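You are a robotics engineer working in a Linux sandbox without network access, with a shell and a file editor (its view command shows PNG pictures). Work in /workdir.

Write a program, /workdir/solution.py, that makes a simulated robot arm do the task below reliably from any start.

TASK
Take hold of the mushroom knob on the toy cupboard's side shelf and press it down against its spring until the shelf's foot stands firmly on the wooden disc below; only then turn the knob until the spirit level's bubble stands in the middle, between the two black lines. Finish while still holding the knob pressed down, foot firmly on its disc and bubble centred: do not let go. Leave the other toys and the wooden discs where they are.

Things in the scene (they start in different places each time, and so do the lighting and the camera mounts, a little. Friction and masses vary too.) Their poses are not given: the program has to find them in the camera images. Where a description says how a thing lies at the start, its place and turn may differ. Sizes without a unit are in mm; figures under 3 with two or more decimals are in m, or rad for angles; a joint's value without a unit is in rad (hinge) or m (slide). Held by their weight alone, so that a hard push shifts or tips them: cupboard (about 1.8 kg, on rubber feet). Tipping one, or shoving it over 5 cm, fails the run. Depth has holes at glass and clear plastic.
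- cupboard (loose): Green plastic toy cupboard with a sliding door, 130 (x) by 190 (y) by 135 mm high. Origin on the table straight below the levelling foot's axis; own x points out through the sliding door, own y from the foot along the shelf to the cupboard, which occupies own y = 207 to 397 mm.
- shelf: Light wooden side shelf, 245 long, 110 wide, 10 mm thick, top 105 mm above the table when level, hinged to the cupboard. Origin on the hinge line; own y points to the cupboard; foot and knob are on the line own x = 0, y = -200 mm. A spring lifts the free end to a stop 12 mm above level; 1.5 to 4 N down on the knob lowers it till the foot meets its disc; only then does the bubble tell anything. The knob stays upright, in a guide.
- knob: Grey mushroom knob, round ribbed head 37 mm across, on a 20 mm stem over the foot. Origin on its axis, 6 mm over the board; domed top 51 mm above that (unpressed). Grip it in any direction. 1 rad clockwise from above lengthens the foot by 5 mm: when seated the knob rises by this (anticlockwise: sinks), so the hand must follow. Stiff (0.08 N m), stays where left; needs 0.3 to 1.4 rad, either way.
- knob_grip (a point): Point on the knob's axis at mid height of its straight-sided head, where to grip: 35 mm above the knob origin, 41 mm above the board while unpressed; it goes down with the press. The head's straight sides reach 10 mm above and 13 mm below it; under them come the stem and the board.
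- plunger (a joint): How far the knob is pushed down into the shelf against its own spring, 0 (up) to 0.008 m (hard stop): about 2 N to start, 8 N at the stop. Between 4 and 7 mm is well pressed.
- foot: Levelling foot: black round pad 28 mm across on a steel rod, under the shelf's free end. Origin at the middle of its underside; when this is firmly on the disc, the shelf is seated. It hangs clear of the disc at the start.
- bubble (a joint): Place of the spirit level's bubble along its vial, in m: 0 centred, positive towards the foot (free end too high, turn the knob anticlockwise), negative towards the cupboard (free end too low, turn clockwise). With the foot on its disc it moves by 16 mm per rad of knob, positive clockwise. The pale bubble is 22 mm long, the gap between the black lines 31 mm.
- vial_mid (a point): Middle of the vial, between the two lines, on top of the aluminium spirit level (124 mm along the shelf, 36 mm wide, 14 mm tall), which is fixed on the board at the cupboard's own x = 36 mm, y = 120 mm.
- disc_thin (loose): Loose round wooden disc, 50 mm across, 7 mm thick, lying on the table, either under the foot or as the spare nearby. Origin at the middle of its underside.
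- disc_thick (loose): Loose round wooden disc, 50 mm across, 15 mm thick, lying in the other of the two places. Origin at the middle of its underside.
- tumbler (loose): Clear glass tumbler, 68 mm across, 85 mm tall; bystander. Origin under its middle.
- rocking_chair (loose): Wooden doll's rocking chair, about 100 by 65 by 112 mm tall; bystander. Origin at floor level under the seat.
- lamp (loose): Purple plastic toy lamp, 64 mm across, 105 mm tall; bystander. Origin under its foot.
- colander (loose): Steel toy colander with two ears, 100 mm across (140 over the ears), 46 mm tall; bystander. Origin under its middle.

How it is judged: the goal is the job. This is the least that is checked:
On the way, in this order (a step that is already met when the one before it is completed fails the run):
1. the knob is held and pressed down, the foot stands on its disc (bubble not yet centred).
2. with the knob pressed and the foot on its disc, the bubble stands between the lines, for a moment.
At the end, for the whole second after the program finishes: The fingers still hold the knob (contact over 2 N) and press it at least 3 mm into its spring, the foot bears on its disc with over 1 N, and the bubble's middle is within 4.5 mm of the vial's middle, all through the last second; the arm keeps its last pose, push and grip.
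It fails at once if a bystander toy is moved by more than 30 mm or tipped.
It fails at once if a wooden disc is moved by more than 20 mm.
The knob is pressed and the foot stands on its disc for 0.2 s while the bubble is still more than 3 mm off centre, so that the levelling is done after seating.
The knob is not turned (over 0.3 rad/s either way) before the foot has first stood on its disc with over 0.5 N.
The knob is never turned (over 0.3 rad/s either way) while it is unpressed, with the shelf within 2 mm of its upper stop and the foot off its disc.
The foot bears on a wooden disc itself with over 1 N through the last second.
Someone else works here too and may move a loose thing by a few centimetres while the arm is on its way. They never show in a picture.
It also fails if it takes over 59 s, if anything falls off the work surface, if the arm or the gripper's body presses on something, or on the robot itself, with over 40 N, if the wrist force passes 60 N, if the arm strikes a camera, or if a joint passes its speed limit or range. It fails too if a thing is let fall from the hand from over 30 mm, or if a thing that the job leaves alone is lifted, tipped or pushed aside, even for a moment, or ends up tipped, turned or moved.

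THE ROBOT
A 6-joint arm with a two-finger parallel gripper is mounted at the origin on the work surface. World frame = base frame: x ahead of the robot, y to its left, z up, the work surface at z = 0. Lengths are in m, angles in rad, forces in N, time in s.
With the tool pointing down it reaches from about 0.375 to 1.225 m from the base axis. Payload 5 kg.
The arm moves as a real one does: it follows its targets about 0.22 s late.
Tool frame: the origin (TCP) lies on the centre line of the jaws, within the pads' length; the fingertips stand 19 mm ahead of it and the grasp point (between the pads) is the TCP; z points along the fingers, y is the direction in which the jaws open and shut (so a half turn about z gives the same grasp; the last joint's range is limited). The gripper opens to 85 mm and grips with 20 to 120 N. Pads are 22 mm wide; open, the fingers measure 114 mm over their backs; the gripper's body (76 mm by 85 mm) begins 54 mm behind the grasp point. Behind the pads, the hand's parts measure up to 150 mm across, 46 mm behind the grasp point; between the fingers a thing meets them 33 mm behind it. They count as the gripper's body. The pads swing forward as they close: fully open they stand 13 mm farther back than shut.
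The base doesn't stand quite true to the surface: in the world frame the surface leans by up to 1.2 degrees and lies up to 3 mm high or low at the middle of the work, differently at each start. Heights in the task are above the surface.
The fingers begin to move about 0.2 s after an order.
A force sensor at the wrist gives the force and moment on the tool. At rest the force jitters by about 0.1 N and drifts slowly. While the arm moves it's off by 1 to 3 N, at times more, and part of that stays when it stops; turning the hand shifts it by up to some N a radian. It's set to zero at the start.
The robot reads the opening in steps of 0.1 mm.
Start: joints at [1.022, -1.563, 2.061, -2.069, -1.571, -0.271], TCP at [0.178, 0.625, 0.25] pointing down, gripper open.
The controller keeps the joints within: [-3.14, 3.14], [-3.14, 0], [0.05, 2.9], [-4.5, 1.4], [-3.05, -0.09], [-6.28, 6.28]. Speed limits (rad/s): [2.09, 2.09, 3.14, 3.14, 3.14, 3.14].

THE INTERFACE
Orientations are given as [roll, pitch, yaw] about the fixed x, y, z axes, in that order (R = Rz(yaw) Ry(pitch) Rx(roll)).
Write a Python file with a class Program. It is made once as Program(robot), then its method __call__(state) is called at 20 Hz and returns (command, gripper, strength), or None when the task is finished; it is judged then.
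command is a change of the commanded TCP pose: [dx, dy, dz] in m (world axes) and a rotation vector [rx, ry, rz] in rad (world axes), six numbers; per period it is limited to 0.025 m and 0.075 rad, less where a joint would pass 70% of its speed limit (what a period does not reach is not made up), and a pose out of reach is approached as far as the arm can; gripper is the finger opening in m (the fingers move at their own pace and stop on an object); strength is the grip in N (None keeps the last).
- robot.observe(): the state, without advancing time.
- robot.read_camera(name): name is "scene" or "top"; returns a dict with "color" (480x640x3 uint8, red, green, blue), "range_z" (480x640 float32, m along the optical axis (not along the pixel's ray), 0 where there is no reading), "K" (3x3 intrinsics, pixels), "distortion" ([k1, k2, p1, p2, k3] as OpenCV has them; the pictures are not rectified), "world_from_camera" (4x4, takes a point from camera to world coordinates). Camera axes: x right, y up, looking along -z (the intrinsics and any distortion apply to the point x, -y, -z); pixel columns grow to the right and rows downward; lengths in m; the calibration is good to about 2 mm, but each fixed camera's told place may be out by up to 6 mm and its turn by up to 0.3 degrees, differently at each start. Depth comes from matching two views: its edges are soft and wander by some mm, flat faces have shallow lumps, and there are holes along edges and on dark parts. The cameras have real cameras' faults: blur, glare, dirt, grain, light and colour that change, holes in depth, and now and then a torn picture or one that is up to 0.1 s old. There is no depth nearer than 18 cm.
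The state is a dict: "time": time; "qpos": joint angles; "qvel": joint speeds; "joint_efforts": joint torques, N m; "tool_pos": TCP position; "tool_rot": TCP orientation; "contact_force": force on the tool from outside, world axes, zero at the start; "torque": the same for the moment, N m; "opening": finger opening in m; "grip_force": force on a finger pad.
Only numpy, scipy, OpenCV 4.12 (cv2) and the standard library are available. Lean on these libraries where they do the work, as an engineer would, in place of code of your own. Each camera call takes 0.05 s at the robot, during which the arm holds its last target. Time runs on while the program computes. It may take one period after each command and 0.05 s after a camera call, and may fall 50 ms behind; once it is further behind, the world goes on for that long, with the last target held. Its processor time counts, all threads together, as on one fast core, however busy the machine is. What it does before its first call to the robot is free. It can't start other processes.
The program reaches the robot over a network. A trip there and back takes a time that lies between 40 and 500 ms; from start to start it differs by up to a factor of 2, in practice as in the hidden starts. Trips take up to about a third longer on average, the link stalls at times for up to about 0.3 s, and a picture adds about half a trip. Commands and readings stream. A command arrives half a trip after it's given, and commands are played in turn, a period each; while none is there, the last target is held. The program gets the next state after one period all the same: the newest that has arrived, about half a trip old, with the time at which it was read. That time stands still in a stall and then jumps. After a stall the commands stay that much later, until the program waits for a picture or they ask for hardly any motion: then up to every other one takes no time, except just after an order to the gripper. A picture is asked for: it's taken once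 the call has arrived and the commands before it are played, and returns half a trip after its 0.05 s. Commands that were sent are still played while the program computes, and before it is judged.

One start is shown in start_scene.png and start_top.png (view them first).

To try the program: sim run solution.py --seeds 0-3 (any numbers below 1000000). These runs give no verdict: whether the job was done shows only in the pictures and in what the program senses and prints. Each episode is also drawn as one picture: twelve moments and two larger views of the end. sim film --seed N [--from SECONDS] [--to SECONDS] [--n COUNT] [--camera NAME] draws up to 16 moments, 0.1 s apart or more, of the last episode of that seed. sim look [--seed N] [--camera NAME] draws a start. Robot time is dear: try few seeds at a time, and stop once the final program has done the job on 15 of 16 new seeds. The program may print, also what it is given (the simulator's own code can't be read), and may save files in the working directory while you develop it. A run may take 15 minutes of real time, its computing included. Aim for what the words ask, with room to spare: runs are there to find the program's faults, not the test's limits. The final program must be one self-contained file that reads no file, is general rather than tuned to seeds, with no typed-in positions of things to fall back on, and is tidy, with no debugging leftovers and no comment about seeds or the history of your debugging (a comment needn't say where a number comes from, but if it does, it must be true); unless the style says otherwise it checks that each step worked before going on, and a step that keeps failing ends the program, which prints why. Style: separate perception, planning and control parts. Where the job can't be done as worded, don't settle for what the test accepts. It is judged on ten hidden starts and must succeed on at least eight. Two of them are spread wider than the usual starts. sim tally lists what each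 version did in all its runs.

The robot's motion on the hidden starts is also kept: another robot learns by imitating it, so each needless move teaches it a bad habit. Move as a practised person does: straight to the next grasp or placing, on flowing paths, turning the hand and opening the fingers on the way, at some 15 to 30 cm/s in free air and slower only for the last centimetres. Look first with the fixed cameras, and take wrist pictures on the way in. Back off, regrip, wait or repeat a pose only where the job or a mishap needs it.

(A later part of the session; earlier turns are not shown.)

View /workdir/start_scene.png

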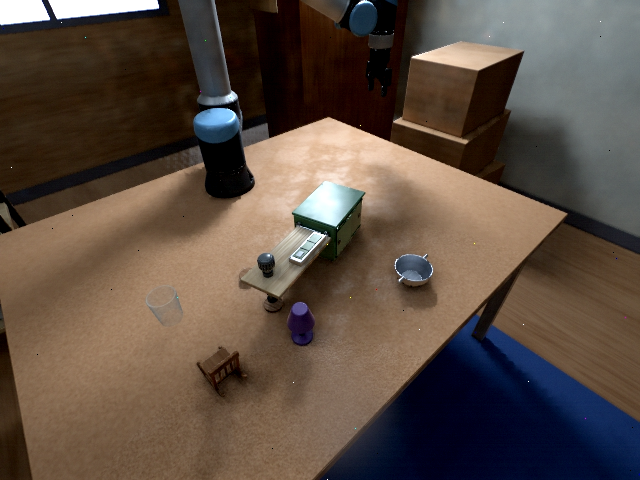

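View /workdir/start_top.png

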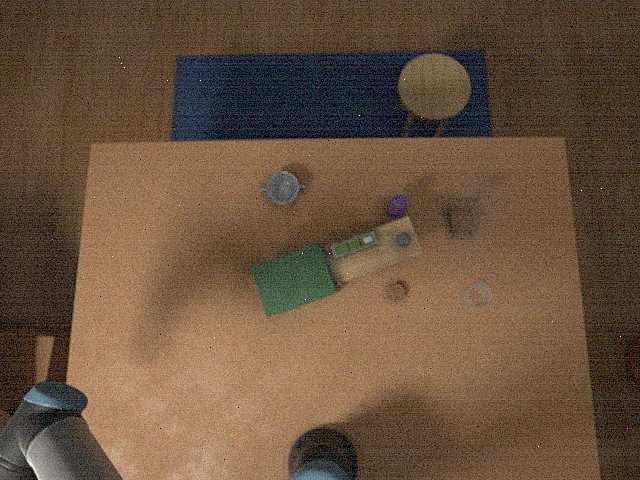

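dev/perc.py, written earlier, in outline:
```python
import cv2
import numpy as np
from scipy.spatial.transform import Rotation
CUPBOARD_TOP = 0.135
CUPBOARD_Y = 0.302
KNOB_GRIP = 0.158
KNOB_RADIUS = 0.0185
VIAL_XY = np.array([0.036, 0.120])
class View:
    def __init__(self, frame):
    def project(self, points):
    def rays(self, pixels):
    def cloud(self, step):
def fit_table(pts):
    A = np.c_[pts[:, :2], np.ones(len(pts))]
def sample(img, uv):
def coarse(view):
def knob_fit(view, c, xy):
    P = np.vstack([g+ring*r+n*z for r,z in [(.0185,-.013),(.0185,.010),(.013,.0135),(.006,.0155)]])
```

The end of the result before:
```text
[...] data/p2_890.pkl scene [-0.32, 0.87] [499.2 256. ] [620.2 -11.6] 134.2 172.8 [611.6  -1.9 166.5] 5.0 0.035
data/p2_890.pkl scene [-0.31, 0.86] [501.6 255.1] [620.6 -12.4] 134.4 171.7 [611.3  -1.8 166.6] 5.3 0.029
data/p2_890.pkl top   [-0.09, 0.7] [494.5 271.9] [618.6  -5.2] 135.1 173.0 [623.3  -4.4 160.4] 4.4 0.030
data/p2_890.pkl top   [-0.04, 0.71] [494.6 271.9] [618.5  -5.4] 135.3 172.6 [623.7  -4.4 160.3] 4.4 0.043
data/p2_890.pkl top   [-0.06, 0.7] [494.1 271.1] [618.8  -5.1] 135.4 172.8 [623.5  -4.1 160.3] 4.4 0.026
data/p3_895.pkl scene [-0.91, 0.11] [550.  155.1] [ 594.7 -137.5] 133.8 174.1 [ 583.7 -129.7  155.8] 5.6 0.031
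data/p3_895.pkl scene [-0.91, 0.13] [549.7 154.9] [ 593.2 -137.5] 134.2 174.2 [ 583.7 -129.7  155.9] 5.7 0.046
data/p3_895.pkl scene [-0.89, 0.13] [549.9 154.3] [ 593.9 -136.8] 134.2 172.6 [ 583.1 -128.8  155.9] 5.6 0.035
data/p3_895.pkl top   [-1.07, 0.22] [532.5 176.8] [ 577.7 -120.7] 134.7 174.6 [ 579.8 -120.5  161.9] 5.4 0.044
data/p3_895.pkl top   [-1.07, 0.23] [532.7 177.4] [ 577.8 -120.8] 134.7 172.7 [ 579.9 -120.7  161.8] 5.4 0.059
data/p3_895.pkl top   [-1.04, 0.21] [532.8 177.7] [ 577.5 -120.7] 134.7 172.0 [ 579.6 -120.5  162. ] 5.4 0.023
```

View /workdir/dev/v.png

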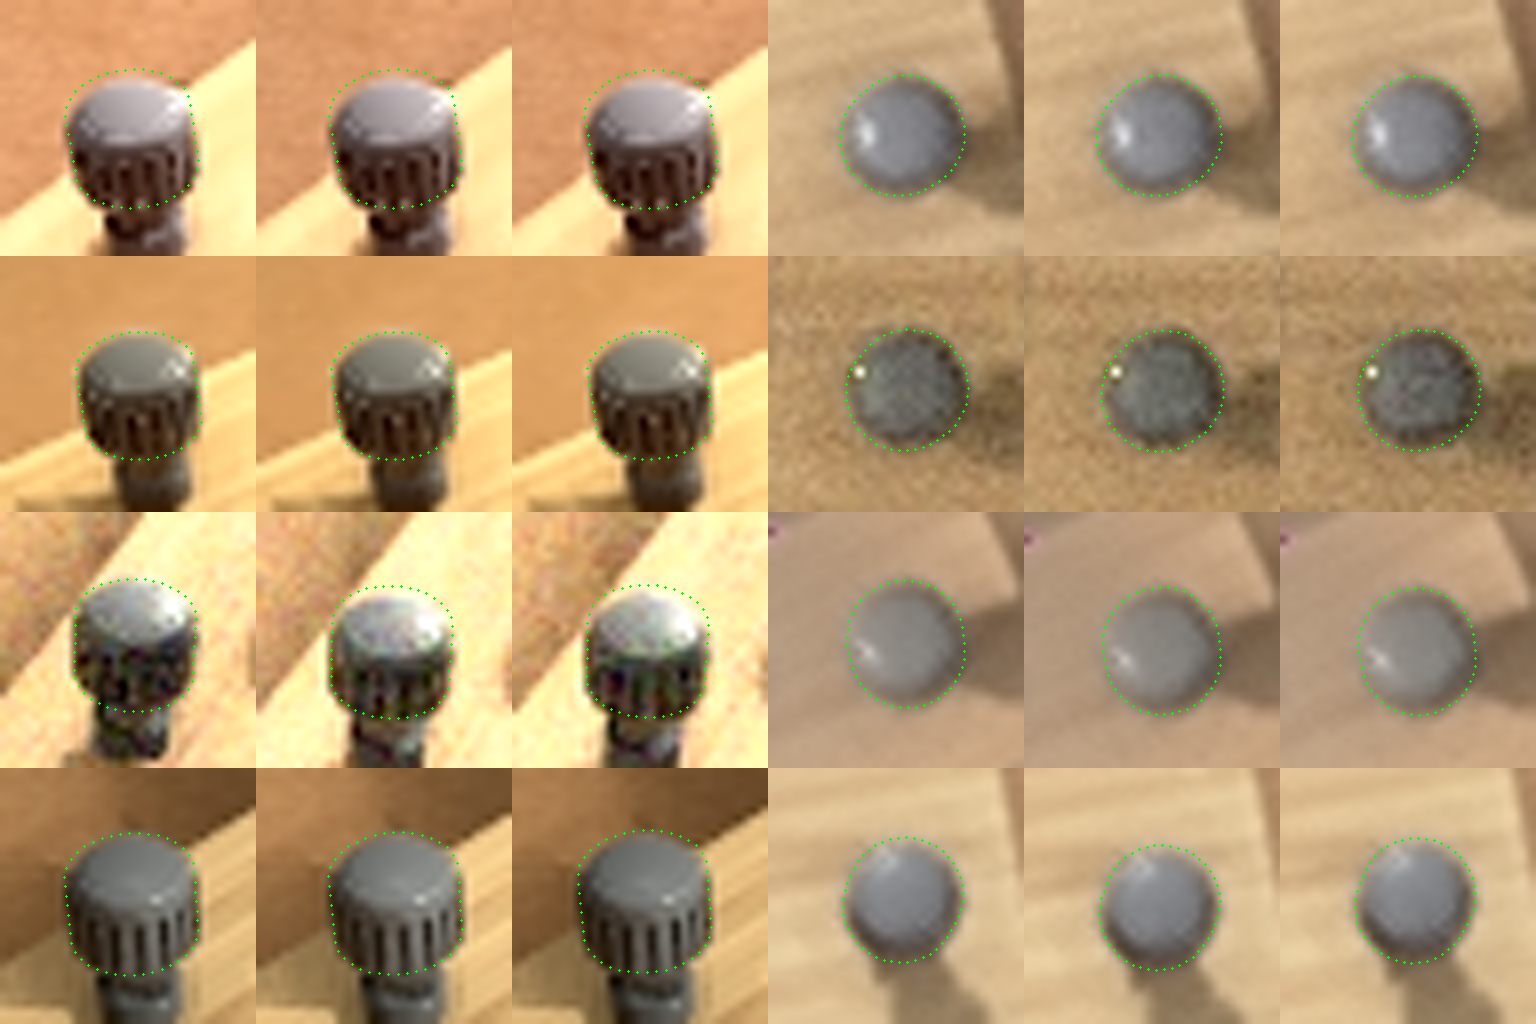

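```bash
cd /workdir; cp dev/perc.py dev/p2.py; cat >> dev/p2.py <<'E'
import pickle,os
class Program:
    def __init__(s, robot): s.r=robot; s.g=None; s.log=[]; s.fr=[]; s.open=.085; s.tag=''
    def __call__(s, st):
        s.st=st
        if s.g is None:
            s.p=np.array(st['tool_pos']); s.R=Rotation.from_euler('xyz',st['tool_rot']); s.g=s.run()
        c=next(s.g,None)
        s.log.append(dict(st,cmd=s.p.copy(),cR=s.R.as_rotvec(),op=s.open,tag=s.tag))
        if c is None: pickle.dump((s.fr,s.log),open('/workdir/data/q%d.pkl'%int(s.fr[0]['world_from_camera'][0,3]*1e4),'wb'))
        return c
    def shot(s,*ns):
        for n in ns:
            f=s.r.read_camera(n); f['name']=n; f['tag']=s.tag; f['st']=s.r.observe(); s.fr.append(f)
        return f
    def to(s,p,R):
        c=np.r_[p-s.p,(R*s.R.inv()).as_rotvec()]; s.p=p; s.R=R
        return c,s.open,40
    def move(s,p,R,T):
        p0,R0=s.p,s.R; rv=(R*R0.inv()).as_rotvec(); n=int(T*20)
        for i in range(1,n+1):
            u=i/n; u=u*u*(3-2*u); yield s.to(p0+(p-p0)*u,Rotation.from_rotvec(rv*u)*R0)
    def wait(s,T):
        for i in range(int(T*20)): yield s.to(s.p,s.R)
    def run(s):
        gs=[];cs=[]
        for n in ('top','scene'):
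            v=View(s.shot(n)); c,mid,k,_,_=coarse(v); gs.append(knob_fit(v,c,k)[0]); cs.append(c)
        g=np.mean(gs,0); c=np.mean(cs,0); n=np.r_[-c[:2],1]; print(gs)
        d=v.eye-g; yaw=np.arctan2(d[1],d[0])
        R=Rotation.from_rotvec(np.cross([0,0,1],n))*Rotation.from_euler('xyz',[np.pi,0,yaw])
        s.tag='fly'
        yield from s.move(np.array([.5,.3,.26]),Rotation.from_euler('xyz',[np.pi,0,.4]),2)
        yield from s.move(g+n*.06,R,2.5); yield from s.wait(.4)
        s.tag='hover'; s.shot('scene','top')
        yield from s.move(g,R,1); yield from s.wait(.4)
        s.tag='down'; s.shot('scene','top')
        s.open=.06; yield from s.wait(.8); s.shot('scene')
        s.tag='close'
        for i in range(50):
            s.open-=.0006; yield s.to(s.p,s.R)
        s.open=.0; yield from s.wait(.8)
        s.shot('scene','top'); s.tag='press'
        f0=s.st['contact_force'].copy()
        for i in range(70):
            if s.st['contact_force'][2]-f0[2]>11: break
            yield s.to(s.p-n*.0005,s.R)
        s.tag='hold'; yield from s.wait(.8)
        yield from s.move(s.p+n*.004,s.R,.5); yield from s.wait(.6)
        s.shot('scene','top'); s.tag='turn'
        yield from s.move(s.p-n*.0025,Rotation.from_rotvec(n*.5)*s.R,1.5); yield from s.wait(.3)
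        s.shot('scene','scene','scene','scene','top')
E
cat > dev/lg.py <<'E'
import pickle,sys,numpy as np
from scipy.spatial.transform import Rotation as Ro
np.set_printoptions(precision=2,suppress=True,linewidth=200,floatmode='fixed')
fr,log=pickle.load(open(sys.argv[1],'rb'))[:2]
st=int(sys.argv[2])
for l in log[::st]:
    if l['tag'] in sys.argv[3:]: continue
    R=Ro.from_euler('xyz',l['tool_rot']).as_matrix()*[1,-1,-1]
    print('%.2f %-6s'%(l['time'],l['tag']),l['tool_pos']*1e3,(l['cmd']-l['tool_pos'])*1e3,'%.2f'%l['tool_rot'][2],'F',l['contact_force']@R,'M',l['torque']@R*10,'%.1f %.1f g%.1f'%(l['op']*1e3,l['opening']*1e3,l['grip_force']))
E
sim run dev/p2.py --seeds 0; ls data pics; python3 dev/lg.py data/q*.pkl 2
```

```text
seed 0: ran (20.09 s, 0.05 s of it while the program computed)
  peaks (forces smoothed over 0.04 s; joint_speed as a share of its limit): {'wrist_N': 46.37, 'joint_speed': 0.29}
  printed:
    [array([ 0.62325765, -0.00442737,  0.16038753]), array([ 0.61050237, -0.00149303,  0.16645617])]
seed 0 drawn, picture: /workdir/pics/film_5_0.png
1 run
data:
p0_897.pkl
p1_893.pkl
p2_890.pkl
p3_895.pkl
q4091.pkl

pics:
film_5_0.png
0.00 fly    [178.27 625.08 250.33] [ 0.59 -0.60  0.02] 1.29 F [0.00 0.00 0.00] M [-0.01 -0.00  0.01] 85.0 85.4 g0.0
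0.47 fly    [178.27 625.09 250.34] [ 5.15 -5.23  0.15] 1.29 F [-0.10 -0.06 -0.24] M [-0.06  0.21  0.04] 85.0 85.4 g0.0
0.57 fly    [178.33 625.05 250.32] [ 13.76 -13.94   0.42] 1.29 F [ 0.19  0.21 -0.31] M [ 0.16 -0.05  0.08] 85.0 85.4 g0.0
0.68 fly    [179.13 624.23 250.38] [ 25.25 -25.54   0.74] 1.29 F [0.36 1.23 0.32] M [ 0.87 -0.37  0.04] 85.0 85.2 g0.0
0.78 fly    [182.47 620.86 250.46] [ 37.33 -37.75   1.12] 1.28 F [0.29 1.78 0.71] M [ 0.81 -0.61 -0.09] 85.0 85.0 g0.0
0.88 fly    [189.24 614.12 250.67] [ 48.64 -49.27   1.45] 1.26 F [ 0.12  0.67 -0.71] M [ 0.93 -0.57 -0.06] 85.0 85.0 g0.0
0.97 fly    [199.55 603.86 251.02] [ 58.58 -59.47   1.71] 1.23 F [-0.65  1.64 -0.72] M [ 0.60 -0.52 -0.01] 85.0 85.0 g0.0
1.07 fly    [213.19 590.26 251.41] [ 66.87 -68.05   1.98] 1.20 F [1.84 0.78 0.37] M [ 0.46 -0.44 -0.02] 85.0 85.0 g0.0
1.18 fly    [229.76 573.87 251.99] [ 73.45 -75.03   2.10] 1.15 F [-0.52 -0.90  0.08] M [ 0.26 -0.25 -0.00] 85.0 85.0 g0.0
1.27 fly    [248.71 554.96 252.58] [ 78.36 -80.24   2.22] 1.10 F [-0.09  0.14 -0.18] M [ 0.26 -0.25  0.20] 85.0 85.0 g0.0
1.38 fly    [269.62 534.12 253.20] [ 81.57 -83.76   2.32] 1.04 F [ 2.41  0.07 -1.64] M [-0.18 -0.10 -0.01] 85.0 85.0 g0.0
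1.48 fly    [291.94 511.79 253.86] [ 83.12 -85.55   2.39] 0.98 F [ 1.17 -1.67  0.68] M [-0.39 -0.26 -0.04] 85.0 85.0 g0.0
1.57 fly    [315.25 488.48 254.59] [ 82.95 -85.62   2.35] 0.92 F [ 0.66 -1.03 -0.35] M [-0.51 -0.29 -0.11] 85.0 85.0 g0.0
1.68 fly    [338.95 464.59 255.24] [ 81.19 -83.90   2.36] 0.85 F [ 0.02 -3.11 -0.13] M [-0.94 -0.26 -0.14] 85.0 85.0 g0.0
1.77 fly    [362.67 440.67 255.94] [ 77.71 -80.44   2.27] 0.78 F [ 1.99 -1.16 -0.89] M [-1.11 -0.38 -0.27] 85.0 85.0 g0.0
1.88 fly    [385.92 417.18 256.63] [ 72.55 -75.21   2.12] 0.72 F [ 1.65 -4.21  0.30] M [-1.32 -0.45 -0.25] 85.0 85.0 g0.0
1.98 fly    [408.14 394.57 257.25] [ 65.74 -68.19   1.97] 0.66 F [ 0.73 -5.04 -0.02] M [-1.57 -0.68 -0.39] 85.0 85.0 g0.0
2.08 fly    [428.97 373.38 257.91] [ 57.20 -59.41   1.67] 0.60 F [ 2.03 -4.49 -0.50] M [-1.82 -0.96 -0.29] 85.0 85.0 g0.0
2.17 fly    [447.84 354.05 258.43] [ 47.00 -48.84   1.42] 0.55 F [ 0.92 -3.69  0.17] M [-2.01 -0.94 -0.37] 85.0 85.0 g0.0
2.27 fly    [464.38 337.11 258.97] [ 35.03 -36.51   1.01] 0.50 F [ 4.27 -4.88  0.70] M [-2.12 -1.00 -0.36] 85.0 85.0 g0.0
2.38 fly    [478.02 323.03 259.35] [ 22.12 -23.39   0.60] 0.46 F [ 1.61 -5.22  0.02] M [-2.52 -1.21 -0.33] 85.0 85.0 g0.0
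2.48 fly    [488.37 312.32 259.69] [ 12.84 -15.46  -0.07] 0.43 F [ 2.61 -4.68 -0.19] M [-2.81 -1.27 -0.37] 85.0 85.0 g0.0
2.58 fly    [494.88 305.47 259.84] [  8.40 -13.97  -0.86] 0.41 F [ 2.71 -5.41  0.24] M [-2.49 -1.38 -0.37] 85.0 85.0 g0.0
2.67 fly    [498.22 301.65 259.91] [  8.02 -17.84  -1.86] 0.40 F [ 3.38 -4.76 -0.34] M [-1.89 -1.28 -0.41] 85.0 85.0 g0.0
2.77 fly    [500.25 298.27 259.69] [  9.76 -24.25  -2.82] 0.39 F [ 3.76 -4.60 -1.08] M [-1.40 -1.19 -0.49] 85.0 85.0 g0.0
2.88 fly    [502.33 293.61 259.21] [ 12.18 -31.25  -3.74] 0.37 F [ 3.11 -5.21 -0.07] M [-1.26 -1.10 -0.29] 85.0 85.0 g0.0
2.98 fly    [504.98 287.05 258.44] [ 14.65 -37.98  -4.58] 0.35 F [ 3.42 -5.06  0.22] M [-1.30 -1.18 -0.46] 85.0 85.0 g0.0
3.08 fly    [508.39 278.46 257.44] [ 16.90 -44.08  -5.34] 0.32 F [ 3.93 -3.69  0.87] M [-1.37 -1.12 -0.36] 85.0 85.0 g0.0
3.17 fly    [512.49 267.95 256.14] [ 18.91 -49.42  -5.95] 0.28 F [ 3.24 -5.12 -0.97] M [-1.33 -1.26 -0.34] 85.0 85.0 g0.0
3.27 fly    [517.28 255.71 254.67] [ 20.58 -53.97  -6.51] 0.23 F [ 4.41 -5.41  0.72] M [-1.51 -1.39 -0.49] 85.0 85.0 g0.0
3.38 fly    [522.62 241.95 253.01] [ 21.98 -57.69  -6.94] 0.17 F [ 3.22 -6.14 -0.68] M [-1.69 -1.43 -0.62] 85.0 85.0 g0.0
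3.48 fly    [528.49 226.91 251.22] [ 23.04 -60.61  -7.32] 0.12 F [ 4.71 -5.06 -0.80] M [-1.74 -1.51 -0.54] 85.0 85.0 g0.0
3.58 fly    [534.77 210.76 249.26] [ 23.77 -62.65  -7.55] 0.05 F [ 5.52 -6.50 -0.22] M [-1.78 -1.75 -0.73] 85.0 85.0 g0.0
3.67 fly    [541.34 193.83 247.20] [ 24.21 -63.90  -7.68] -0.01 F [ 4.15 -6.66 -0.06] M [-1.88 -1.85 -0.68] 85.0 85.0 g0.0
3.77 fly    [548.14 176.31 245.13] [ 24.33 -64.33  -7.77] -0.08 F [ 6.29 -6.60  0.88] M [-2.12 -2.05 -0.64] 85.0 85.0 g0.0
3.88 fly    [555.07 158.37 242.95] [ 24.14 -63.88  -7.70] -0.15 F [ 7.50 -4.91  0.73] M [-2.09 -2.28 -0.58] 85.0 85.0 g0.0
3.98 fly    [562.04 140.32 240.79] [ 23.64 -62.62  -7.56] -0.22 F [ 6.33 -6.39 -0.09] M [-2.00 -2.53 -0.84] 85.0 85.0 g0.0
4.08 fly    [568.95 122.38 238.63] [ 22.84 -60.53  -7.31] -0.29 F [ 8.48 -6.58  1.41] M [-2.31 -2.60 -0.72] 85.0 85.0 g0.0
4.17 fly    [575.72 104.75 236.50] [ 21.73 -57.60  -6.95] -0.36 F [ 8.40 -7.51  0.44] M [-2.11 -2.86 -0.91] 85.0 85.0 g0.0
4.28 fly    [582.27  87.69 234.47] [ 20.30 -53.83  -6.51] -0.43 F [ 8.95 -6.03  1.35] M [-2.21 -3.02 -0.78] 85.0 85.0 g0.0
4.38 fly    [588.50  71.44 232.52] [ 18.56 -49.23  -5.97] -0.49 F [ 6.72 -5.07  0.03] M [-2.21 -3.21 -0.97] 85.0 85.0 g0.0
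4.47 fly    [594.34  56.20 230.68] [ 16.50 -43.78  -5.31] -0.55 F [ 8.95 -4.18 -1.25] M [-2.13 -3.46 -1.01] 85.0 85.0 g0.0
4.58 fly    [599.67  42.23 228.98] [ 14.13 -37.50  -4.53] -0.60 F [ 9.32 -5.19 -0.66] M [-2.14 -3.60 -0.85] 85.0 85.0 g0.0
4.67 fly    [604.40  29.75 227.46] [ 11.46 -30.38  -3.66] -0.65 F [10.70 -6.68 -0.20] M [-2.01 -3.58 -1.04] 85.0 85.0 g0.0
4.78 fly    [608.49  18.99 226.17] [  8.45 -22.40  -2.70] -0.69 F [10.04 -6.55  0.35] M [-2.16 -4.08 -1.03] 85.0 85.0 g0.0
4.88 fly    [611.81  10.23 225.11] [  5.27 -14.01  -1.69] -0.73 F [10.93 -5.90 -0.08] M [-1.98 -4.05 -1.13] 85.0 85.0 g0.0
4.97 fly    [614.31   3.67 224.32] [ 2.77 -7.45 -0.90] -0.75 F [11.01 -5.47 -0.07] M [-1.97 -4.16 -0.96] 85.0 85.0 g0.0
5.08 fly    [615.85  -0.49 223.80] [ 1.23 -3.28 -0.38] -0.77 F [10.97 -5.32 -0.82] M [-2.01 -4.32 -1.15] 85.0 85.0 g0.0
5.17 fly    [616.59  -2.46 223.58] [ 0.48 -1.31 -0.16] -0.78 F [10.79 -5.76 -0.23] M [-1.94 -4.11 -1.24] 85.0 85.0 g0.0
5.28 hover  [616.90  -3.26 223.48] [ 0.18 -0.51 -0.49] -0.78 F [10.48 -5.19  0.03] M [-1.76 -3.84 -1.02] 85.0 85.0 g0.0
5.75 hover  [617.08  -3.76 223.45] [-0.02  0.03 -3.67] -0.78 F [10.30 -4.87 -0.08] M [-1.75 -3.75 -1.18] 85.0 85.0 g0.0
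5.85 hover  [617.08  -3.77 223.43] [-0.04  0.12 -9.39] -0.78 F [10.32 -4.93  0.07] M [-1.66 -3.78 -1.16] 85.0 85.0 g0.0
5.95 hover  [617.12  -3.73 222.89] [ -0.10   0.19 -16.37] -0.78 F [10.70 -4.59  0.57] M [-1.90 -3.83 -1.06] 85.0 85.0 g0.0
6.05 hover  [617.14  -3.72 220.58] [ -0.15   0.29 -22.67] -0.78 F [10.31 -4.89  0.68] M [-1.86 -3.70 -1.00] 85.0 85.0 g0.0
6.15 hover  [617.15  -3.64 216.19] [ -0.19   0.34 -27.26] -0.78 F [10.07 -4.97  0.82] M [-1.64 -3.82 -1.15] 85.0 85.0 g0.0
6.25 hover  [617.14  -3.59 209.86] [ -0.21   0.40 -29.53] -0.78 F [10.09 -5.72  0.62] M [-1.77 -3.89 -1.14] 85.0 85.0 g0.0
6.35 hover  [617.13  -3.50 202.14] [ -0.22   0.42 -29.35] -0.78 F [10.20 -5.36  0.97] M [-1.68 -3.94 -1.02] 85.0 85.0 g0.0
6.45 hover  [617.09  -3.38 193.69] [ -0.20   0.37 -26.63] -0.78 F [10.03 -4.74 -0.14] M [-1.86 -3.71 -1.17] 85.0 85.0 g0.0
6.55 hover  [617.04  -3.28 185.24] [ -0.16   0.31 -21.39] -0.78 F [10.25 -6.40 -0.28] M [-1.80 -3.73 -1.05] 85.0 85.0 g0.0
6.65 hover  [616.97  -3.16 177.45] [ -0.09   0.20 -14.03] -0.78 F [11.00 -4.63 -0.26] M [-1.73 -3.79 -1.18] 85.0 85.0 g0.0
6.75 hover  [616.90  -3.02 171.07] [-0.02  0.06 -7.64] -0.78 F [10.57 -4.96  0.12] M [-1.80 -3.83 -0.96] 85.0 85.0 g0.0
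6.85 hover  [616.82  -2.99 166.79] [ 0.06  0.03 -3.37] -0.78 F [10.95 -4.52  0.36] M [-1.88 -3.73 -0.97] 85.0 85.0 g0.0
6.95 hover  [616.81  -2.95 164.72] [ 0.07 -0.01 -1.30] -0.78 F [10.10 -4.92  0.35] M [-1.88 -3.70 -1.07] 85.0 85.0 g0.0
7.05 down   [616.85  -2.94 163.91] [ 0.03 -0.02 -0.49] -0.78 F [10.53 -5.04  0.31] M [-1.81 -3.57 -1.07] 60.0 85.0 g0.0
7.53 down   [616.90  -2.94 163.47] [-0.02 -0.02 -0.04] -0.78 F [10.31 -4.87  0.08] M [-1.88 -3.83 -1.04] 60.0 85.0 g0.0
7.62 down   [616.87  -2.93 163.43] [ 0.01 -0.03 -0.01] -0.78 F [10.20 -4.89 -0.10] M [-1.79 -3.95 -1.04] 60.0 85.0 g0.0
7.72 down   [616.87  -2.95 163.41] [ 0.01 -0.01  0.01] -0.78 F [10.19 -5.08  0.12] M [-1.76 -3.79 -0.94] 60.0 84.4 g0.0
7.83 down   [616.89  -2.94 163.45] [-0.01 -0.02 -0.02] -0.78 F [10.27 -4.86  0.11] M [-1.83 -3.69 -1.09] 60.0 71.7 g0.0
7.92 down   [616.90  -2.94 163.46] [-0.02 -0.02 -0.04] -0.78 F [10.21 -4.82  0.24] M [-1.68 -3.85 -1.12] 60.0 60.2 g0.0
8.03 down   [616.88  -2.93 163.44] [ 0.00 -0.03 -0.02] -0.78 F [10.47 -4.95  0.19] M [-1.82 -4.02 -1.00] 60.0 60.0 g0.0
8.12 down   [616.87  -2.95 163.43] [ 0.01 -0.01 -0.01] -0.78 F [10.24 -4.86  0.11] M [-1.75 -3.90 -1.15] 60.0 60.0 g0.0
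8.22 close  [616.90  -2.93 163.44] [-0.02 -0.03 -0.02] -0.78 F [10.46 -4.89  0.22] M [-1.69 -3.86 -1.01] 59.4 60.0 g0.0
8.52 close  [616.89  -2.92 163.45] [-0.01 -0.04 -0.02] -0.78 F [10.24 -4.94 -0.04] M [-1.72 -3.66 -1.22] 58.2 60.0 g0.0
8.62 close  [616.88  -2.93 163.41] [-0.00 -0.03  0.01] -0.78 F [10.34 -5.12  0.23] M [-1.73 -3.77 -0.99] 57.0 60.0 g0.0
8.72 close  [616.87  -2.93 163.42] [ 0.01 -0.03 -0.00] -0.78 F [10.36 -4.86  0.21] M [-1.73 -3.87 -1.00] 55.8 59.7 g0.0
8.82 close  [616.88  -2.92 163.45] [-0.00 -0.04 -0.03] -0.78 F [10.09 -4.93 -0.11] M [-1.57 -3.77 -1.06] 54.6 58.6 g0.0
8.92 close  [616.90  -2.94 163.46] [-0.02 -0.02 -0.03] -0.78 F [10.26 -4.96  0.10] M [-1.86 -3.69 -0.93] 53.4 57.3 g0.0
9.02 close  [616.87  -2.91 163.42] [ 0.01 -0.05 -0.00] -0.78 F [10.29 -4.75  0.20] M [-1.74 -3.64 -1.10] 52.2 56.2 g0.0
9.12 close  [616.88  -2.94 163.43] [-0.00 -0.02 -0.00] -0.78 F [10.38 -4.94 -0.01] M [-1.89 -3.81 -1.02] 51.0 54.9 g0.0
9.22 close  [616.88  -2.94 163.43] [-0.00 -0.02 -0.01] -0.78 F [10.40 -5.01  0.22] M [-1.84 -3.67 -1.06] 49.8 53.8 g0.0
9.32 close  [616.88  -2.94 163.44] [ 0.00 -0.02 -0.02] -0.78 F [10.32 -4.88 -0.04] M [-1.78 -3.83 -0.87] 48.6 52.5 g0.0
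9.42 close  [616.90  -2.94 163.45] [-0.02 -0.02 -0.03] -0.78 F [10.32 -4.80  0.03] M [-1.76 -3.83 -1.11] 47.4 51.4 g0.0
9.52 close  [616.90  -2.95 163.47] [-0.02 -0.01 -0.04] -0.78 F [10.33 -4.97  0.05] M [-1.82 -3.71 -1.14] 46.2 50.1 g0.0
9.62 close  [616.86  -2.93 163.41] [ 0.02 -0.03  0.01] -0.78 F [10.34 -4.84  0.14] M [-1.99 -3.83 -1.09] 45.0 49.0 g0.0
9.72 close  [616.88  -2.95 163.45] [ 0.00 -0.01 -0.03] -0.78 F [10.25 -4.93  0.13] M [-1.78 -3.78 -1.22] 43.8 47.7 g0.0
9.82 close  [616.88  -2.95 163.44] [-0.00 -0.01 -0.02] -0.78 F [10.26 -4.78  0.02] M [-1.76 -3.94 -1.04] 42.6 46.6 g0.0
9.92 close  [616.89  -2.95 163.43] [-0.01 -0.01 -0.01] -0.78 F [10.22 -4.86  0.11] M [-1.79 -3.81 -1.14] 41.4 45.3 g0.0
10.02 close  [616.87  -2.93 163.42] [ 0.01 -0.03  0.01] -0.78 F [10.15 -5.05  0.27] M [-1.86 -3.82 -1.14] 40.2 44.2 g0.0
10.12 close  [616.89  -2.93 163.45] [-0.01 -0.03 -0.03] -0.78 F [10.54 -4.78  0.19] M [-1.73 -3.64 -1.04] 39.0 43.0 g0.0
10.22 close  [616.87  -2.93 163.43] [ 0.01 -0.03 -0.01] -0.78 F [10.29 -4.97  0.15] M [-1.75 -3.84 -1.20] 37.8 41.7 g0.0
10.32 close  [616.88  -2.94 163.44] [-0.00 -0.02 -0.02] -0.78 F [10.35 -5.03  0.07] M [-1.54 -3.79 -0.95] 36.6 40.6 g0.0
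10.42 close  [616.88  -2.94 163.44] [-0.00 -0.02 -0.02] -0.78 F [10.24 -4.99  0.33] M [-1.87 -3.76 -1.14] 35.4 39.3 g0.0
10.52 close  [616.87  -2.97 163.45] [ 0.01  0.01 -0.02] -0.78 F [10.46 -6.68  1.43] M [-6.94 -4.46 -1.00] 34.2 38.2 g0.9
10.62 close  [616.89  -3.10 163.50] [-0.01  0.14 -0.08] -0.78 F [11.21 -8.59  1.92] M [-12.59  -6.21  -1.07] 33.0 37.0 g1.9
10.72 close  [616.93  -3.16 163.57] [-0.05  0.20 -0.15] -0.78 F [11.94 -8.74  2.16] M [-13.13  -8.29  -0.90] 31.8 35.8 g4.1
10.82 close  [616.93  -3.20 163.56] [-0.05  0.24 -0.13] -0.78 F [11.87 -8.65  1.84] M [-12.86  -8.38  -0.94] 30.6 35.0 g30.7
10.92 close  [616.93  -3.19 163.56] [-0.05  0.23 -0.14] -0.78 F [11.96 -8.55  1.94] M [-12.62  -8.39  -0.94] 0.0 34.8 g40.0
11.02 close  [616.93  -3.19 163.55] [-0.05  0.23 -0.13] -0.78 F [11.99 -8.59  1.89] M [-12.82  -8.47  -0.93] 0.0 34.8 g40.0
11.12 close  [616.92  -3.19 163.54] [-0.04  0.23 -0.12] -0.78 F [11.84 -8.75  1.94] M [-12.57  -8.32  -0.84] 0.0 34.8 g40.0
11.22 close  [616.93  -3.23 163.56] [-0.05  0.27 -0.14] -0.78 F [11.68 -8.61  1.61] M [-12.82  -8.41  -0.69] 0.0 34.8 g40.0
11.32 close  [616.92  -3.20 163.55] [-0.04  0.24 -0.13] -0.78 F [11.89 -8.77  1.82] M [-12.83  -8.53  -0.88] 0.0 34.8 g40.0
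11.42 close  [616.95  -3.20 163.58] [-0.07  0.24 -0.16] -0.78 F [12.06 -8.82  2.02] M [-12.81  -8.30  -0.96] 0.0 34.8 g40.0
11.52 close  [616.92  -3.21 163.54] [-0.04  0.25 -0.12] -0.78 F [11.88 -8.56  2.06] M [-12.74  -8.37  -0.88] 0.0 34.8 g40.0
11.62 close  [616.93  -3.20 163.55] [-0.05  0.24 -0.13] -0.78 F [11.82 -8.68  1.81] M [-12.75  -8.26  -0.96] 0.0 34.8 g40.0
11.72 press  [616.91  -3.18 163.53] [-0.03  0.22 -0.61] -0.78 F [11.79 -8.66  1.89] M [-12.73  -8.45  -0.64] 0.0 34.8 g40.0
12.20 press  [616.93  -3.18 163.55] [-0.06  0.24 -1.63] -0.78 F [11.98 -8.48  2.04] M [-12.71  -8.44  -0.94] 0.0 34.8 g40.0
12.30 press  [616.94  -3.19 163.53] [-0.06  0.27 -2.61] -0.78 F [11.71 -8.59  1.90] M [-12.66  -8.28  -0.86] 0.0 34.8 g40.0
12.40 press  [616.97  -3.23 163.19] [-0.10  0.32 -3.26] -0.78 F [11.53 -8.75  2.07] M [-12.90  -8.28  -0.82] 0.0 34.8 g40.0
12.50 press  [616.95  -3.19 162.44] [-0.08  0.29 -3.52] -0.78 F [11.80 -8.40  2.23] M [-12.91  -8.14  -0.81] 0.0 34.8 g40.0
12.60 press  [616.97  -3.20 161.60] [-0.11  0.31 -3.67] -0.78 F [12.05 -8.18  2.46] M [-12.82  -8.34  -0.90] 0.0 34.8 g40.0
12.70 press  [616.94  -3.16 160.62] [-0.08  0.29 -3.70] -0.78 F [12.19 -8.85  2.25] M [-12.96  -8.47  -0.92] 0.0 34.8 g40.0
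12.80 press  [616.95  -3.17 159.64] [-0.10  0.31 -3.72] -0.78 F [11.70 -8.59  2.52] M [-13.11  -8.59  -0.88] 0.0 34.8 g40.0
12.90 press  [616.95  -3.15 158.65] [-0.10  0.31 -3.73] -0.78 F [11.92 -8.60  2.44] M [-13.19  -8.61  -0.75] 0.0 34.8 g40.0
13.00 press  [616.93  -3.15 157.64] [-0.08  0.32 -3.71] -0.78 F [12.43 -8.95  2.55] M [-13.26  -8.49  -0.81] 0.0 34.8 g40.0
13.10 press  [616.94  -3.14 156.66] [-0.10  0.32 -3.74] -0.78 F [11.97 -8.46  2.43] M [-13.46  -8.78  -0.88] 0.0 34.8 g40.0
13.20 press  [616.96  -3.11 155.68] [-0.12  0.31 -3.76] -0.78 F [12.00 -8.74  3.06] M [-13.57  -8.46  -0.84] 0.0 34.8 g40.1
13.30 press  [616.99  -3.12 154.71] [-0.15  0.33 -3.79] -0.78 F [12.25 -8.65  2.88] M [-12.78  -8.20  -0.89] 0.0 34.8 g40.1
13.40 press  [617.01  -3.11 153.75] [-0.17  0.34 -3.82] -0.78 F [11.75 -8.83  4.05] M [-13.50  -7.70  -0.70] 0.0 34.8 g40.2
13.50 press  [617.04  -3.10 152.79] [-0.21  0.33 -3.87] -0.78 F [11.24 -9.06  4.68] M [-13.87  -7.02  -0.91] 0.0 34.8 g40.3
13.60 press  [617.05  -3.10 151.81] [-0.22  0.35 -3.89] -0.78 F [11.14 -8.78  5.25] M [-12.88  -6.47  -0.79] 0.0 34.8 g40.4
13.70 press  [617.09  -3.06 150.87] [-0.26  0.33 -3.95] -0.78 F [11.23 -8.90  6.10] M [-13.64  -5.92  -0.78] 0.0 34.8 g40.4
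13.80 hold   [617.54  -3.18 150.42] [-0.72  0.44 -3.50] -0.78 F [  8.68 -10.73  20.84] M [-18.30   1.21  -0.46] 0.0 34.8 g41.9
13.90 hold   [618.10  -3.39 150.16] [-1.27  0.66 -3.24] -0.78 F [  6.87 -12.80  32.75] M [-25.80   6.28  -0.35] 0.0 34.8 g43.1
14.00 hold   [618.64  -3.55 150.01] [-1.82  0.81 -3.09] -0.78 F [  5.92 -12.93  40.44] M [-27.94   8.69   0.00] 0.0 34.8 g43.8
14.10 hold   [618.88  -3.64 149.93] [-2.05  0.90 -3.01] -0.78 F [  5.27 -13.98  43.84] M [-30.85  10.49   0.12] 0.0 34.8 g44.2
14.20 hold   [618.99  -3.70 149.91] [-2.16  0.96 -2.99] -0.78 F [  5.34 -14.10  44.60] M [-31.86  11.20   0.01] 0.0 34.8 g44.3
14.30 hold   [619.04  -3.72 149.92] [-2.21  0.99 -3.00] -0.78 F [  5.25 -14.16  45.05] M [-31.97  11.34   0.18] 0.0 34.8 g44.3
14.40 hold   [619.04  -3.73 149.91] [-2.21  0.99 -2.99] -0.78 F [  5.37 -14.31  45.03] M [-32.17  11.31   0.18] 0.0 34.8 g44.3
14.50 hold   [619.06  -3.74 149.91] [-2.23  1.00 -2.99] -0.78 F [  5.07 -14.34  45.22] M [-32.38  11.48   0.17] 0.0 34.8 g44.4
14.60 hold   [619.06  -3.74 149.92] [-2.23  1.00 -2.58] -0.78 F [  5.09 -14.17  45.42] M [-32.45  11.35   0.20] 0.0 34.8 g44.4
14.70 hold   [619.05  -3.72 149.90] [-2.22  0.97 -1.57] -0.78 F [  5.39 -14.48  45.52] M [-32.36  11.40   0.28] 0.0 34.8 g44.4
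14.80 hold   [619.05  -3.72 149.92] [-2.21  0.95 -0.41] -0.78 F [  5.36 -14.42  44.21] M [-31.78  11.27   0.10] 0.0 34.8 g44.3
14.90 hold   [618.93  -3.61 150.06] [-2.09  0.83  0.45] -0.78 F [  6.61 -11.47  36.85] M [-21.71   7.18   0.38] 0.0 34.8 g43.6
15.00 hold   [618.53  -3.43 150.25] [-1.69  0.64  0.67] -0.78 F [ 7.99 -9.64 26.46] M [-15.80   3.30   0.16] 0.0 34.8 g42.5
15.10 hold   [617.98  -3.22 150.48] [-1.14  0.43  0.44] -0.78 F [ 9.60 -6.22 14.35] M [-6.70 -2.15  0.01] 0.0 34.8 g41.3
15.20 hold   [617.50  -2.99 150.73] [-0.67  0.20  0.19] -0.78 F [11.15 -4.64  6.06] M [ 0.52 -6.12 -0.21] 0.0 34.8 g40.5
15.30 hold   [617.47  -2.95 151.16] [-0.63  0.16 -0.24] -0.78 F [11.79 -3.88  5.77] M [ 1.96 -8.04 -0.22] 0.0 34.8 g40.5
15.40 hold   [617.45  -2.93 151.39] [-0.61  0.14 -0.47] -0.78 F [12.02 -3.78  5.74] M [ 2.30 -8.53 -0.14] 0.0 34.8 g40.5
15.50 hold   [617.44  -2.96 151.50] [-0.60  0.17 -0.58] -0.78 F [12.33 -3.78  5.49] M [ 2.47 -8.62  0.00] 0.0 34.8 g40.5
15.60 hold   [617.46  -2.94 151.55] [-0.62  0.15 -0.63] -0.78 F [12.33 -4.05  5.70] M [ 2.38 -8.78 -0.23] 0.0 34.8 g40.5
16.07 turn   [617.46  -2.96 151.56] [-0.62  0.16 -0.67] -0.78 F [12.03 -3.82  5.65] M [ 2.43 -8.71 -0.05] 0.0 34.8 g40.5
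16.18 turn   [617.44  -2.93 151.56] [-0.60  0.14 -0.76] -0.78 F [12.09 -3.79  5.61] M [ 2.31 -8.79 -0.13] 0.0 34.8 g40.5
16.27 turn   [617.44  -2.96 151.55] [-0.60  0.18 -0.88] -0.78 F [12.22 -3.81  5.55] M [ 2.49 -8.93 -0.21] 0.0 34.8 g40.4
16.38 turn   [617.46  -2.95 151.54] [-0.62  0.16 -1.06] -0.77 F [12.18 -4.35  5.36] M [ 2.36 -8.88 -0.94] 0.0 34.8 g40.4
16.48 turn   [617.43  -2.96 151.43] [-0.60  0.17 -1.16] -0.76 F [11.85 -3.95  5.51] M [ 1.89 -8.89 -1.75] 0.0 34.8 g40.4
16.57 turn   [617.46  -2.97 151.37] [-0.62  0.19 -1.33] -0.74 F [11.83 -4.54  5.39] M [ 0.50 -9.09 -1.82] 0.0 34.8 g40.4
16.68 turn   [617.42  -2.97 151.18] [-0.59  0.19 -1.39] -0.71 F [11.32 -4.61  5.96] M [-0.58 -9.23 -1.85] 0.0 34.8 g40.4
16.77 turn   [617.40  -3.00 150.98] [-0.57  0.23 -1.44] -0.67 F [11.26 -5.75  5.89] M [-2.72 -9.52 -1.71] 0.0 34.8 g40.4
16.88 turn   [617.38  -3.03 150.75] [-0.54  0.26 -1.45] -0.63 F [11.98 -6.33  5.90] M [-4.95 -9.71 -1.95] 0.0 34.8 g40.5
16.98 turn   [617.37  -3.07 150.53] [-0.54  0.30 -1.46] -0.58 F [11.16 -7.75  5.63] M [-7.65 -9.90 -1.83] 0.0 34.8 g40.5
17.07 turn   [617.38  -3.12 150.28] [-0.54  0.36 -1.42] -0.53 F [11.86 -8.69  6.10] M [-10.29 -10.00  -1.74] 0.0 34.8 g40.5
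17.18 turn   [617.34  -3.15 150.03] [-0.51  0.39 -1.34] -0.48 F [10.75 -9.31  6.02] M [-13.39  -9.91  -1.71] 0.0 34.8 g40.5
17.27 turn   [617.33  -3.21 149.79] [-0.50  0.45 -1.25] -0.44 F [ 10.88 -10.48   5.67] M [-15.99  -9.58  -1.90] 0.0 34.8 g40.5
17.38 turn   [617.34  -3.22 149.59] [-0.50  0.46 -1.13] -0.39 F [ 10.33 -11.66   4.92] M [-18.79  -9.27  -1.71] 0.0 34.8 g40.5
17.48 turn   [617.35  -3.28 149.40] [-0.52  0.52 -0.98] -0.36 F [ 10.21 -11.38   4.93] M [-20.90  -8.84  -1.71] 0.0 34.8 g40.5
17.57 turn   [617.36  -3.33 149.24] [-0.52  0.58 -0.82] -0.33 F [  9.22 -11.91   4.97] M [-20.82  -9.16  -1.85] 0.0 34.8 g40.5
17.68 turn   [617.34  -3.32 149.14] [-0.51  0.56 -0.72] -0.30 F [  8.97 -12.49   5.34] M [-22.49  -8.57  -1.70] 0.0 34.8 g40.5
17.77 turn   [617.37  -3.34 149.09] [-0.54  0.58 -0.67] -0.29 F [  9.27 -12.70   5.51] M [-23.20  -8.57  -1.78] 0.0 34.8 g40.5
```

View /workdir/pics/film_5_0.png

```bash
cd /workdir; cat > dev/v3.py <<'E'
from perc import *
import pickle,sys
fr,log=pickle.load(open(sys.argv[1],'rb'))[:2]
ims=[]
g=log[-1]['tool_pos']
for f in fr[2:]:
    v=View(f); u,w=v.project(g+[0,.03,.02]).astype(int)
    im=cv2.resize(f['color'][w-60:w+50,u-60:u+60,::-1],None,fx=4,fy=4,interpolation=cv2.INTER_CUBIC)
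    q=(v.project(f['st']['tool_pos'])-[u-60,w-60]+.5)*4; cv2.circle(im,tuple(q.astype(int).tolist()),2,(0,0,255),-1)
    cv2.putText(im,f['name']+' '+f['tag'],(5,20),0,.6,(255,255,0),2); ims.append(im)
while len(ims)%4: ims.append(im*0)
cv2.imwrite('dev/v.png',np.vstack([np.hstack(ims[i:i+4]) for i in range(0,len(ims),4)]))
E
python3 dev/v3.py data/q4091.pkl
```

View /workdir/dev/v.png

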